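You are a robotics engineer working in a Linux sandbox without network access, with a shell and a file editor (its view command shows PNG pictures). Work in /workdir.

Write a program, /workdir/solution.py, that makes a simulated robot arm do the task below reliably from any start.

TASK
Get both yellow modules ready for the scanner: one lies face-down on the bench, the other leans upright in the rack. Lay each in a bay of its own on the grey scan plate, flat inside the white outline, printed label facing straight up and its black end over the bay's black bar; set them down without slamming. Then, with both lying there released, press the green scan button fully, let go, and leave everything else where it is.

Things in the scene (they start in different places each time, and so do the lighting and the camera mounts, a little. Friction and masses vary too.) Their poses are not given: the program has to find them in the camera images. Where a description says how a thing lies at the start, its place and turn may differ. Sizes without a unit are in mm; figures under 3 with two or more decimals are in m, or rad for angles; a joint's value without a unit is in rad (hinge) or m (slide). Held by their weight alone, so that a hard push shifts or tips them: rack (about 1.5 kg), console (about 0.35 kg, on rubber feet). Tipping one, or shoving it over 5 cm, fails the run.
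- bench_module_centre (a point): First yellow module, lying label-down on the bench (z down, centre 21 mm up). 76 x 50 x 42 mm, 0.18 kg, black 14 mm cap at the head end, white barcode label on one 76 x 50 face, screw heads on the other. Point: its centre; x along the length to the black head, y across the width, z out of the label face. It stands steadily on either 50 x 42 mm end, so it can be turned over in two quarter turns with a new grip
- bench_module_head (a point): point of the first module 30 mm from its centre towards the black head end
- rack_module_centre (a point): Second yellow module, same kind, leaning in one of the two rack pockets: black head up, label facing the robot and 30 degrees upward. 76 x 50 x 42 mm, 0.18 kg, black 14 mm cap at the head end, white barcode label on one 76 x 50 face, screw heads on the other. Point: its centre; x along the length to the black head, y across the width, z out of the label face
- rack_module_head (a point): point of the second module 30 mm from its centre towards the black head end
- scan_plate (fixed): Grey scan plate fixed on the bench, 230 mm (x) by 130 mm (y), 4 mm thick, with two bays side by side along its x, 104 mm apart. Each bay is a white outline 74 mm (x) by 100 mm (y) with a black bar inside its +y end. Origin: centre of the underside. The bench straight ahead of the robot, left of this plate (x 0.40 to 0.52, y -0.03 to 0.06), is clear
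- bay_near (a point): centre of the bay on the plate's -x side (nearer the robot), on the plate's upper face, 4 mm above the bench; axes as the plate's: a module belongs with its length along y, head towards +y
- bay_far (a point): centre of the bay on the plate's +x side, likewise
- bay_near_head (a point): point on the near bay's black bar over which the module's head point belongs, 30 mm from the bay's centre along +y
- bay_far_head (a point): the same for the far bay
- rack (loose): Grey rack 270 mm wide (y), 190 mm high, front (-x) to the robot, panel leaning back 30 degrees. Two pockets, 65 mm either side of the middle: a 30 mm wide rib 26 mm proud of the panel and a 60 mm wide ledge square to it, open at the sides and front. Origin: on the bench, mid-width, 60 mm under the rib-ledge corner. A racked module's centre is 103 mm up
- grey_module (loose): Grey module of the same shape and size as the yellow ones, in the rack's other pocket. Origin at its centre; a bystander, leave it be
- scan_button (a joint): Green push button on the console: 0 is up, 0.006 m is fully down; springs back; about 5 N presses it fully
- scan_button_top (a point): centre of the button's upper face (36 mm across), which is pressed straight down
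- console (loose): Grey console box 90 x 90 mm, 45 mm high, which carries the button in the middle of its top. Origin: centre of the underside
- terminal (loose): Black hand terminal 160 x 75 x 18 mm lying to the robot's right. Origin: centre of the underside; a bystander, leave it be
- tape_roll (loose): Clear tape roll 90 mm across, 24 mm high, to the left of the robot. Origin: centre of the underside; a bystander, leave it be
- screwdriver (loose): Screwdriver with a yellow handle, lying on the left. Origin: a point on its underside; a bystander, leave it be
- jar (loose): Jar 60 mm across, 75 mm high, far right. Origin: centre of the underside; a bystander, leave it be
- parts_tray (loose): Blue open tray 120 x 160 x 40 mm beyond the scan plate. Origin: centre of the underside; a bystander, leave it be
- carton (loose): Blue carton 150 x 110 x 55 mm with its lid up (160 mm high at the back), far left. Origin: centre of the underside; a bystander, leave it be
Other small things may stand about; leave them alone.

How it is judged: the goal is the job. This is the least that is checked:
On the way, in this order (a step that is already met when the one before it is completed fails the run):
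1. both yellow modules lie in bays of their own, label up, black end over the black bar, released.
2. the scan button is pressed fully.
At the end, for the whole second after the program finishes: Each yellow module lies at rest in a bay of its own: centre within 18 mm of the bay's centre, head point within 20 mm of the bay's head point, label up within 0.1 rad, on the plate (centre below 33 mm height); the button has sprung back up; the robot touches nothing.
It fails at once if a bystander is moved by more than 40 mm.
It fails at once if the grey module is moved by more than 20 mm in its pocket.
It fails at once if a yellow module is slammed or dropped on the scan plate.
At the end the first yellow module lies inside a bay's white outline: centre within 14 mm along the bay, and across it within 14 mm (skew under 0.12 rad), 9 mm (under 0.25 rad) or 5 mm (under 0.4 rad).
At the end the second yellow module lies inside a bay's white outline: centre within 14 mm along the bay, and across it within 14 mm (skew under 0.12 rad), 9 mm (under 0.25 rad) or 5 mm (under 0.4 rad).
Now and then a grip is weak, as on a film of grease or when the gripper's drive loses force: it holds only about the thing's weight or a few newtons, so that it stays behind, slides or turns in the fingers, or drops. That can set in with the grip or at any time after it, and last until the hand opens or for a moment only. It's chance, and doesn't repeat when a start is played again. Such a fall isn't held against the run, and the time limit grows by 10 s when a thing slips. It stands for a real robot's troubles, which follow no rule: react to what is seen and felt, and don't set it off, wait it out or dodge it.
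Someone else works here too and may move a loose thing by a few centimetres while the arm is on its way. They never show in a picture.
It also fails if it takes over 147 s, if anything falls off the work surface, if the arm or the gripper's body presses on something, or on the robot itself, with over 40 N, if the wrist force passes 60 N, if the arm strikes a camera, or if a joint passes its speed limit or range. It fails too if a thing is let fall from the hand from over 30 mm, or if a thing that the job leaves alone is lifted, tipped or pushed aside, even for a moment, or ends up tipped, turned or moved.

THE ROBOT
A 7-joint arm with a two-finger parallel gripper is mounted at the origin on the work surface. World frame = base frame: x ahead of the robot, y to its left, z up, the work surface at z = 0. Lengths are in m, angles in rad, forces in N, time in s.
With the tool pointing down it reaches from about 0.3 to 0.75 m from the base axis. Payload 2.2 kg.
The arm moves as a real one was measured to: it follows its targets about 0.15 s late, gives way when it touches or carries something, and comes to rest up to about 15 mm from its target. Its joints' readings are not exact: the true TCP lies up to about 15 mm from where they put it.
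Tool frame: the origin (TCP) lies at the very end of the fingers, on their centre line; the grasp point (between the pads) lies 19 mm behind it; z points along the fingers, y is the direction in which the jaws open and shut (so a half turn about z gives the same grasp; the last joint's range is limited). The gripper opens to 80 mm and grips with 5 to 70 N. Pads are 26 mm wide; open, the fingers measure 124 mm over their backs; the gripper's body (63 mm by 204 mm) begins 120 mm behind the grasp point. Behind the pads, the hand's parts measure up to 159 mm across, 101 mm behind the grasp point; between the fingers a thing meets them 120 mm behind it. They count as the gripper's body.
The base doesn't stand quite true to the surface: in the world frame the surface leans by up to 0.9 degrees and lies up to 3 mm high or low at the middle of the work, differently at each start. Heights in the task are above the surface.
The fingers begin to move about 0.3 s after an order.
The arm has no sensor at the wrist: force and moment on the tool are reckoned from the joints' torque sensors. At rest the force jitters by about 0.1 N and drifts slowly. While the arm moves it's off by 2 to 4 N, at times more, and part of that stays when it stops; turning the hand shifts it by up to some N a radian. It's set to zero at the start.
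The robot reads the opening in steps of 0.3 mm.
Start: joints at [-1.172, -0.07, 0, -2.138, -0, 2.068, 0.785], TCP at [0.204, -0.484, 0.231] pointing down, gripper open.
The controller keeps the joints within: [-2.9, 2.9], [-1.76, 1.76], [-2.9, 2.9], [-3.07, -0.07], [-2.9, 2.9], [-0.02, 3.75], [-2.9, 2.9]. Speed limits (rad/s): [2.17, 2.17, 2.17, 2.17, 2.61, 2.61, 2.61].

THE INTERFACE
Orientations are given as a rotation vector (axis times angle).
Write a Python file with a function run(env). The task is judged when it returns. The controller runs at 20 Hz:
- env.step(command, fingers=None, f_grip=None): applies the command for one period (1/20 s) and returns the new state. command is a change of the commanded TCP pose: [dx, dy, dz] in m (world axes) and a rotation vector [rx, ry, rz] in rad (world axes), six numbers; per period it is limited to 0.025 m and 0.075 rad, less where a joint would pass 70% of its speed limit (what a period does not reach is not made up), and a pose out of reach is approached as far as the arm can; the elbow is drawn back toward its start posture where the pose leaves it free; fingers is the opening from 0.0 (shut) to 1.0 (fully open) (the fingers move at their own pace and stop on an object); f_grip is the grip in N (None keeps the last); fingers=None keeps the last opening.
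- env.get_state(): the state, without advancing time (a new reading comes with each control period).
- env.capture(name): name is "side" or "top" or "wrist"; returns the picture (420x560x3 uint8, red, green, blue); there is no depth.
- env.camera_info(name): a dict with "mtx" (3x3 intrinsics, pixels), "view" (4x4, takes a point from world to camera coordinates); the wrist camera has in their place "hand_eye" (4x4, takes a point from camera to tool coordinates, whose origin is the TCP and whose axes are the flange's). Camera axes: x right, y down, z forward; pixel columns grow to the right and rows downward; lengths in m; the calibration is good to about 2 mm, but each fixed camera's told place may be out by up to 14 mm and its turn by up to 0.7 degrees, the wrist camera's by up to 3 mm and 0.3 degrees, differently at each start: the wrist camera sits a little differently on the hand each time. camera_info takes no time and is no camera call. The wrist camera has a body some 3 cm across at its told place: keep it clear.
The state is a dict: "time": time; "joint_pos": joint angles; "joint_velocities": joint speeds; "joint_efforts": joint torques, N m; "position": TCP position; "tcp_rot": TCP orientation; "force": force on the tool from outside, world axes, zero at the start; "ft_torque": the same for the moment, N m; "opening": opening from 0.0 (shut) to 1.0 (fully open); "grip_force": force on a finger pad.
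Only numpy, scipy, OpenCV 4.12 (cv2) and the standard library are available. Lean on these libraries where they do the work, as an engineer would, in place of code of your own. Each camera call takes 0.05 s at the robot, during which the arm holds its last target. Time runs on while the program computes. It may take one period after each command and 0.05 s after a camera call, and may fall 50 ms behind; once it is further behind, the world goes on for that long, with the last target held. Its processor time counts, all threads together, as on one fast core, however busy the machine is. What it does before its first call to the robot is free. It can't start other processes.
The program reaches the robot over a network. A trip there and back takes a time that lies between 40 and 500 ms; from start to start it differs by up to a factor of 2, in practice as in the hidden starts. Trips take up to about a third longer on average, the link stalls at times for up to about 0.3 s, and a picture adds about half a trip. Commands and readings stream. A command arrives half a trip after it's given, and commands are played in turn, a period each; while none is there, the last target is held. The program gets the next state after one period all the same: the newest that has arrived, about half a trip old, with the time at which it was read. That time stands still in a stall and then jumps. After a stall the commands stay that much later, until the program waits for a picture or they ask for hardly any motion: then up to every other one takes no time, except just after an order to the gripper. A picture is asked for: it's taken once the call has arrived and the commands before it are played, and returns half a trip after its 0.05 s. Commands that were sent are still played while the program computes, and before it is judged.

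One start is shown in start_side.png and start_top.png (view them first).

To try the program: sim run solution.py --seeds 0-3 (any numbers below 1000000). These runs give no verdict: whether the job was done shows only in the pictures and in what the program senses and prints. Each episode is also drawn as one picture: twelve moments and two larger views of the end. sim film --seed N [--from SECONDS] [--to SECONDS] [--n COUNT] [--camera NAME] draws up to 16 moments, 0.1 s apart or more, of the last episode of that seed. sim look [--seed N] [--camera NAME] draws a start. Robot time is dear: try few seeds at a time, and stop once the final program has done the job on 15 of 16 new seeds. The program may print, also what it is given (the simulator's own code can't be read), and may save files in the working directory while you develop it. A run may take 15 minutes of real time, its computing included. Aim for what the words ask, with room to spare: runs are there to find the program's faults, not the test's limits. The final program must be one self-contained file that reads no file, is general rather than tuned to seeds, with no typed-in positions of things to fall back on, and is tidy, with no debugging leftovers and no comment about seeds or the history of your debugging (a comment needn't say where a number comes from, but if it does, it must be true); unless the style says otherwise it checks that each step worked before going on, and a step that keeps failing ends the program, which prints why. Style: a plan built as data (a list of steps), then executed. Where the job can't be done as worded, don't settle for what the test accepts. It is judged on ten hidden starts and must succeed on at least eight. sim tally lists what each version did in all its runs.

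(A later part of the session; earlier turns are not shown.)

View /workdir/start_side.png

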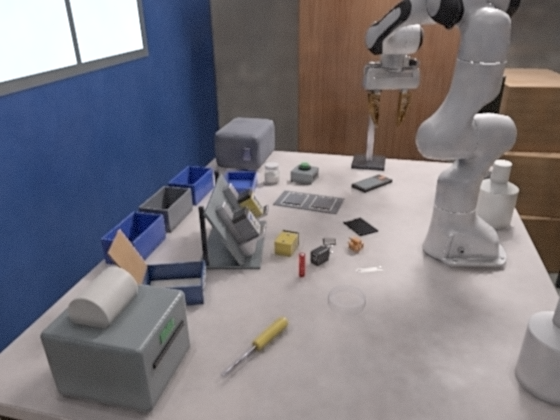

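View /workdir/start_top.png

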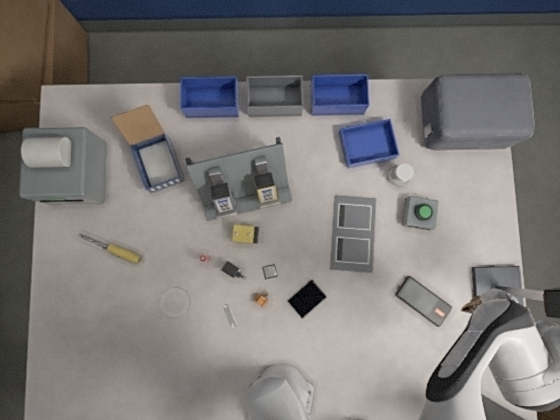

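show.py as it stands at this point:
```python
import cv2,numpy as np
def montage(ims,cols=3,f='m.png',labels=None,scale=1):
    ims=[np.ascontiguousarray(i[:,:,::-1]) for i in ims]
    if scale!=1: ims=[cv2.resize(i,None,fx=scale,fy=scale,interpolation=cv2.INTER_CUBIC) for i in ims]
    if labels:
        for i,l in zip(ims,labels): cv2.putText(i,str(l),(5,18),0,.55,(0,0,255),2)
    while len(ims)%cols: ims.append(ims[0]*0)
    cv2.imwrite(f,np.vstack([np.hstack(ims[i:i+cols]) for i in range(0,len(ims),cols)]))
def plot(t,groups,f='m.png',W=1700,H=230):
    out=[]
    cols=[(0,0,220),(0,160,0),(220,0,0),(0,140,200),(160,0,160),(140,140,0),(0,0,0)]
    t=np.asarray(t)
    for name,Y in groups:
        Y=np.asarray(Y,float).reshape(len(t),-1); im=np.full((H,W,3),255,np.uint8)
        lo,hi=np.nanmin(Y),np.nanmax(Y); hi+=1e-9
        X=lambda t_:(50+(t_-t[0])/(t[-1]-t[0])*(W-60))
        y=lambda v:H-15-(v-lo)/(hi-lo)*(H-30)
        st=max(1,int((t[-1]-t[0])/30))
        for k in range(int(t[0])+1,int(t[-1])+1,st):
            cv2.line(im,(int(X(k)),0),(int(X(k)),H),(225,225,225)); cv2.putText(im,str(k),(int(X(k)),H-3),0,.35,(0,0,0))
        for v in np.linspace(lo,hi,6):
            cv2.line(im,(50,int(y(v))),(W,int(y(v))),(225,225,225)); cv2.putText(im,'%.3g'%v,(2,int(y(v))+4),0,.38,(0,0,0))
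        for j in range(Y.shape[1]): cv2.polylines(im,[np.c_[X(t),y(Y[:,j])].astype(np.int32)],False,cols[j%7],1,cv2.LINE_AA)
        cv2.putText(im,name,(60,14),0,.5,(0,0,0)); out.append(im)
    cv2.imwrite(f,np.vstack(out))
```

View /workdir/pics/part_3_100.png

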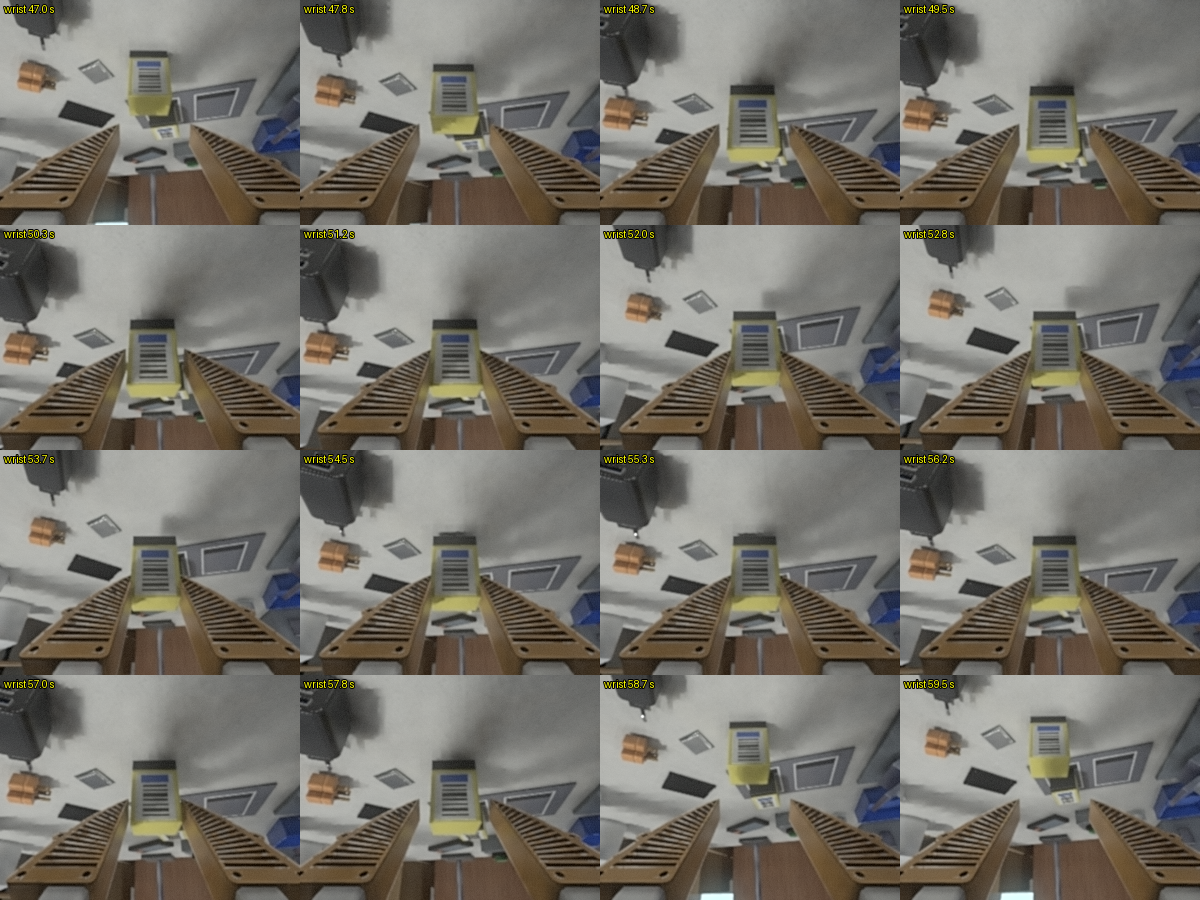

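```bash
cd /workdir && cat > ends.py <<'E'
import sys,glob,os,cv2
from show import *
ims=[];lab=[]
for s in sys.argv[1:]:
    f=max(glob.glob(f'pics/film_*_{s}.png'),key=os.path.getmtime);ims.append(cv2.imread(f)[675:,:,::-1][20:400,250:1150]);lab.append(s)
montage(ims,2,'m.png',lab)
E
sim run solution.py --seeds 104-109 | grep -v "s  survey\|drawn" | cut -c1-200; sim tally | tail -1; python3 ends.py 101 102 103 104 105 106 107 108 109
```

View /workdir/m.png

```text
seed 104: ran (70.34 s, 2.23 s of it while the program computed)
  peaks (forces smoothed over 0.04 s; joint_speed as a share of its limit): {'wrist_N': 20.54, 'joint_speed': 0.56}
  printed:
      5.1 s  pick rack module
     12.9 s  put rack module -> near bay
     21.5 s  pick bench module
     29.6 s  put bench module -> turning spot
     39.3 s  pick bench module
     47.9 s  put bench module -> far bay
     57.0 s  inspect
    rack module: in the near bay, -1.6 mm along, +0.1 mm across, +0.005 rad skew
    bench module: in the far bay, +1.7 mm along, -0.5 mm across, +0.007 rad skew
     60.3 s  press
    button: pressed to its stop with 19 N, and let go
     68.6 s  done
seed 105: ran (76.56 s, 2.59 s of it while the program computed)
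  peaks (forces smoothed over 0.04 s; joint_speed as a share of its limit): {'wrist_N': 20.47, 'joint_speed': 0.56}; upsets: ['bench_module was moved 29 mm at 25.9 s']
  printed:
      5.4 s  pick rack module
     14.2 s  put rack module -> near bay
     23.9 s  pick bench module
     33.2 s  put bench module -> turning spot
     44.0 s  pick bench module
     53.3 s  put bench module -> far bay
     62.8 s  inspect
    rack module: in the near bay, -1.9 mm along, -2.3 mm across, +0.011 rad skew
    bench module: in the far bay, +0.5 mm along, +1.4 mm across, +0.013 rad skew
     66.1 s  press
    button: pressed to its stop with 21 N, and let go
     74.8 s  done
seed 106: ran (72.22 s, 2.48 s of it while the program computed)
  peaks (forces smoothed over 0.04 s; joint_speed as a share of its limit): {'wrist_N': 18.96, 'joint_speed': 0.53}
  printed:
      5.2 s  pick rack module
     13.3 s  put rack module -> near bay
     22.2 s  pick bench module
     30.6 s  put bench module -> turning spot
     40.6 s  pick bench module
     49.5 s  put bench module -> far bay
     59.2 s  inspect
    rack module: in the near bay, -0.5 mm along, -1.2 mm across, +0.005 rad skew
    bench module: in the far bay, +2.5 mm along, +0.7 mm across, +0.007 rad skew
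     62.4 s  press
    button: pressed to its stop with 18 N, and let go
     70.6 s  done
seed 107: ran (73.18 s, 2.41 s of it while the program computed)
  peaks (forces smoothed over 0.04 s; joint_speed as a share of its limit): {'wrist_N': 17.76, 'joint_speed': 0.56}
  printed:
      5.3 s  pick rack module
     13.5 s  put rack module -> near bay
     22.5 s  pick bench module
     30.8 s  put bench module -> turning spot
     41.0 s  pick bench module
     50.0 s  put bench module -> far bay
     59.9 s  inspect
    rack module: in the near bay, -0.6 mm along, -0.5 mm across, +0.002 rad skew
    bench module: in the far bay, +1.7 mm along, +1.4 mm across, +0.008 rad skew
     63.0 s  press
    button: pressed to its stop with 17 N, and let go
     71.5 s  done
seed 108: ran (79.84 s, 5.75 s of it while the program computed)
  peaks (forces smoothed over 0.04 s; joint_speed as a share of its limit): {'wrist_N': 19.25, 'joint_speed': 0.55}; upsets: ['bench_module was moved 27 mm at 10.0 s']
  printed:
      5.3 s  pick rack module
     15.0 s  put rack module -> near bay
     24.4 s  pick bench module
     28.2 s  pick bench module failed: the module lies otherwise than planned
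     28.2 s  clear_up
     28.9 s  pick bench module
     36.9 s  put bench module -> turning spot
     47.5 s  pick bench module
     56.6 s  put bench module -> far bay
     66.6 s  inspect
    rack module: in the near bay, -0.8 mm along, -1.4 mm across, +0.013 rad skew
    bench module: in the far bay, +0.4 mm along, -0.3 mm across, +0.017 rad skew
     70.0 s  press
    button: pressed to its stop with 19 N, and let go
     78.2 s  done
seed 109: ran (72.66 s, 2.52 s of it while the program computed)
  peaks (forces smoothed over 0.04 s; joint_speed as a share of its limit): {'wrist_N': 17.78, 'joint_speed': 0.57}
  printed:
      5.0 s  pick rack module
     13.3 s  put rack module -> far bay
     21.8 s  pick bench module
     31.0 s  put bench module -> turning spot
     40.8 s  pick bench module
     49.7 s  put bench module -> near bay
     59.7 s  inspect
    rack module: in the far bay, -0.4 mm along, -1.3 mm across, -0.014 rad skew
    bench module: in the near bay, +3.3 mm along, -5.0 mm across, -0.000 rad skew
     63.0 s  press
    button: pressed to its stop with 18 N, and let go
     70.9 s  done
6 run
version 15, solution.py as it stands: 10 runs, on seeds 100-109; peak wrist force 24 N, highest fall 0 mm, largest shift of a thing to be left alone 0 mm
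```

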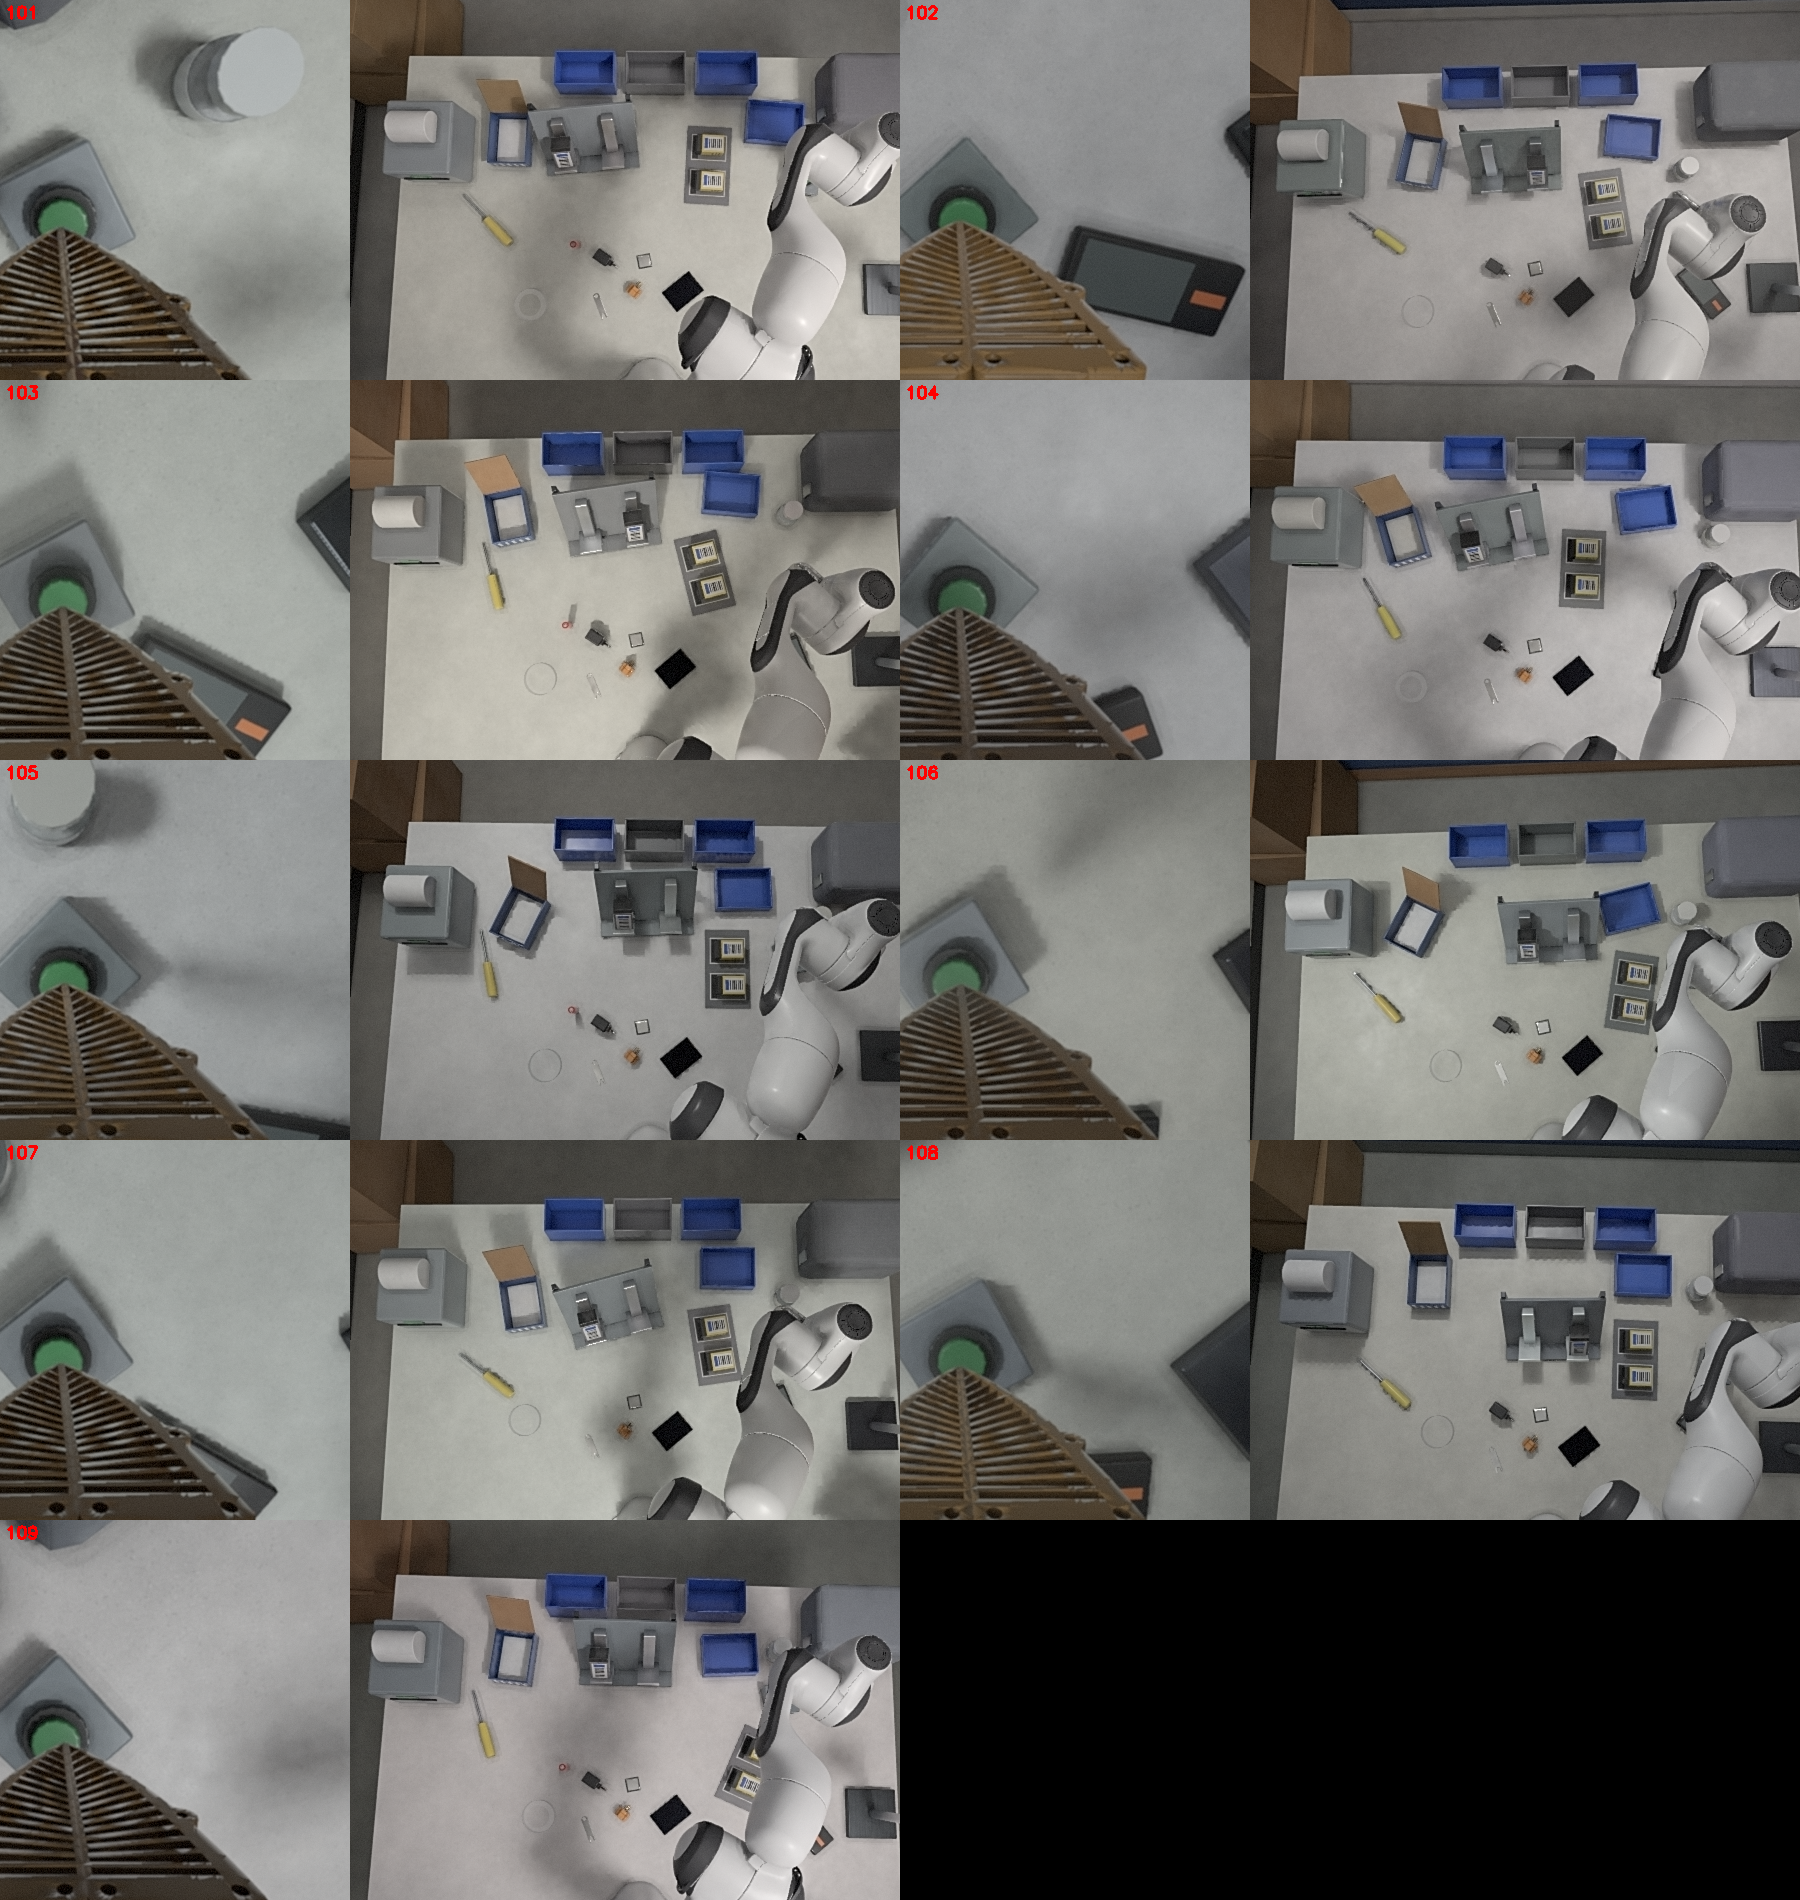

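```bash
cd /workdir && sim run solution.py --seeds 110-115 | grep -v "s  survey\|drawn" | cut -c1-200; sim tally; md5sum solution.py; python3 ends.py 110 111 112 113 114 115
```

View /workdir/m.png

```text
seed 110: ran (74.58 s, 2.35 s of it while the program computed)
  peaks (forces smoothed over 0.04 s; joint_speed as a share of its limit): {'wrist_N': 20.67, 'joint_speed': 0.54}
  printed:
      5.4 s  pick rack module
     13.7 s  put rack module -> near bay
     23.2 s  pick bench module
     32.1 s  put bench module -> turning spot
     42.3 s  pick bench module
     51.3 s  put bench module -> far bay
     61.0 s  inspect
    rack module: in the near bay, +0.2 mm along, -1.4 mm across, +0.002 rad skew
    bench module: in the far bay, +1.7 mm along, +1.3 mm across, +0.012 rad skew
     64.2 s  press
    button: pressed to its stop with 20 N, and let go
     72.9 s  done
seed 111: ran (71.9 s, 2.51 s of it while the program computed)
  peaks (forces smoothed over 0.04 s; joint_speed as a share of its limit): {'wrist_N': 18.83, 'joint_speed': 0.54}
  printed:
      5.3 s  pick rack module
     13.1 s  put rack module -> near bay
     21.9 s  pick bench module
     30.5 s  put bench module -> turning spot
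     40.2 s  pick bench module
     49.1 s  put bench module -> far bay
     59.0 s  inspect
    rack module: in the near bay, -0.1 mm along, -0.7 mm across, -0.001 rad skew
    bench module: in the far bay, +2.0 mm along, +1.2 mm across, +0.017 rad skew
     62.2 s  press
    button: pressed to its stop with 18 N, and let go
     70.2 s  done
seed 112: ran (46.19 s, 6.99 s of it while the program computed)
  peaks (forces smoothed over 0.04 s; joint_speed as a share of its limit): {'wrist_N': 2.61, 'joint_speed': 0.5}
  printed:
      5.7 s  pick rack module
      8.4 s  pick rack module failed: the module isn't where it was
      8.4 s  clear_up
      9.1 s  search rack module
     17.8 s  pick rack module
     20.6 s  pick rack module failed: the module isn't where it was
     20.6 s  clear_up
     21.2 s  search rack module
     29.9 s  pick rack module
     32.7 s  pick rack module failed: the module isn't where it was
     32.7 s  clear_up
     33.2 s  search rack module
     41.8 s  pick rack module
     44.5 s  pick rack module failed: the module isn't where it was
    Giving up: 'pick rack module' keeps failing: the module isn't where it was
seed 113: ran (72.33 s, 2.46 s of it while the program computed)
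  peaks (forces smoothed over 0.04 s; joint_speed as a share of its limit): {'wrist_N': 14.64, 'joint_speed': 0.65}
  printed:
      5.1 s  pick rack module
     13.1 s  put rack module -> far bay
     22.5 s  pick bench module
     30.9 s  put bench module -> turning spot
     41.1 s  pick bench module
     49.8 s  put bench module -> near bay
     59.7 s  inspect
    rack module: in the far bay, +0.5 mm along, -0.9 mm across, -0.005 rad skew
    bench module: in the near bay, +4.2 mm along, -2.1 mm across, +0.005 rad skew
     62.9 s  press
    button: pressed to its stop with 16 N, and let go
     70.7 s  done
seed 114: ran (76.59 s, 2.23 s of it while the program computed)
  peaks (forces smoothed over 0.04 s; joint_speed as a share of its limit): {'wrist_N': 19.54, 'joint_speed': 0.54}
  printed:
      5.6 s  pick rack module
     14.4 s  put rack module -> near bay
     24.1 s  pick bench module
     33.2 s  put bench module -> turning spot
     43.6 s  pick bench module
     53.0 s  put bench module -> far bay
     62.9 s  inspect
    rack module: in the near bay, +0.3 mm along, -2.9 mm across, +0.010 rad skew
    bench module: in the far bay, +1.0 mm along, +1.6 mm across, +0.018 rad skew
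     66.2 s  press
    button: pressed to its stop with 19 N, and let go
     74.9 s  done
seed 115: ran (35.8 s, 4.36 s of it while the program computed)
  peaks (forces smoothed over 0.04 s; joint_speed as a share of its limit): {'wrist_N': 2.8, 'joint_speed': 0.65}
  printed:
      5.8 s  pick rack module
      8.3 s  pick rack module failed: the module isn't where it was
      8.3 s  clear_up
      8.9 s  search rack module
     14.5 s  pick rack module
     16.7 s  pick rack module failed: the module isn't where it was
     16.7 s  clear_up
     17.3 s  search rack module
     22.9 s  pick rack module
     25.1 s  pick rack module failed: the module isn't where it was
     25.1 s  clear_up
     25.8 s  search rack module
     31.3 s  pick rack module
     34.2 s  pick rack module failed: the module lies otherwise than planned
    Giving up: 'pick rack module' keeps failing: the module lies otherwise than planned
6 run
versions 1-3: 3 runs
version 4, dev.py: 2 runs, on seeds 2-3; peak wrist force 18 N, highest fall 0 mm, largest shift of a thing to be left alone 0 mm
version 5, dev.py: 4 runs, on seeds 3-6; peak wrist force 21 N, highest fall 23 mm, largest shift of a thing to be left alone 239 mm
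version 6, dev.py: 4 runs, on seeds 3,5,21,28; peak wrist force 26 N, highest fall 19 mm, largest shift of a thing to be left alone 1 mm
version 7, dev.py: 4 runs, on seeds 3-4,7,10; peak wrist force 20 N, highest fall 0 mm, largest shift of a thing to be left alone 0 mm
version 8, injA.py: 1 runs, on seeds 12; peak wrist force 22 N, highest fall 45 mm, largest shift of a thing to be left alone 18 mm
version 9, injB.py: 1 runs, on seeds 13; peak wrist force 61 N, highest fall 53 mm, largest shift of a thing to be left alone 2 mm
version 10, injC.py: 1 runs, on seeds 14; peak wrist force 22 N, highest fall 36 mm, largest shift of a thing to be left alone 0 mm
version 11, injB.py: 1 runs, on seeds 13; peak wrist force 13 N, highest fall 60 mm, largest shift of a thing to be left alone 6 mm
version 12, dev.py: 3 runs, on seeds 11,16,28; peak wrist force 20 N, highest fall 0 mm, largest shift of a thing to be left alone 0 mm
version 13, injB.py: 1 runs, on seeds 13; peak wrist force 4 N, highest fall 63 mm, largest shift of a thing to be left alone 5 mm
version 14, injC.py: 1 runs, on seeds 33; peak wrist force 19 N, highest fall 41 mm, largest shift of a thing to be left alone 0 mm
version 15, solution.py as it stands: 16 runs, on seeds 100-115; peak wrist force 24 N, highest fall 0 mm, largest shift of a thing to be left alone 0 mm
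eaa3fd2e26357cafa59168de02a5d9d8  solution.py
```

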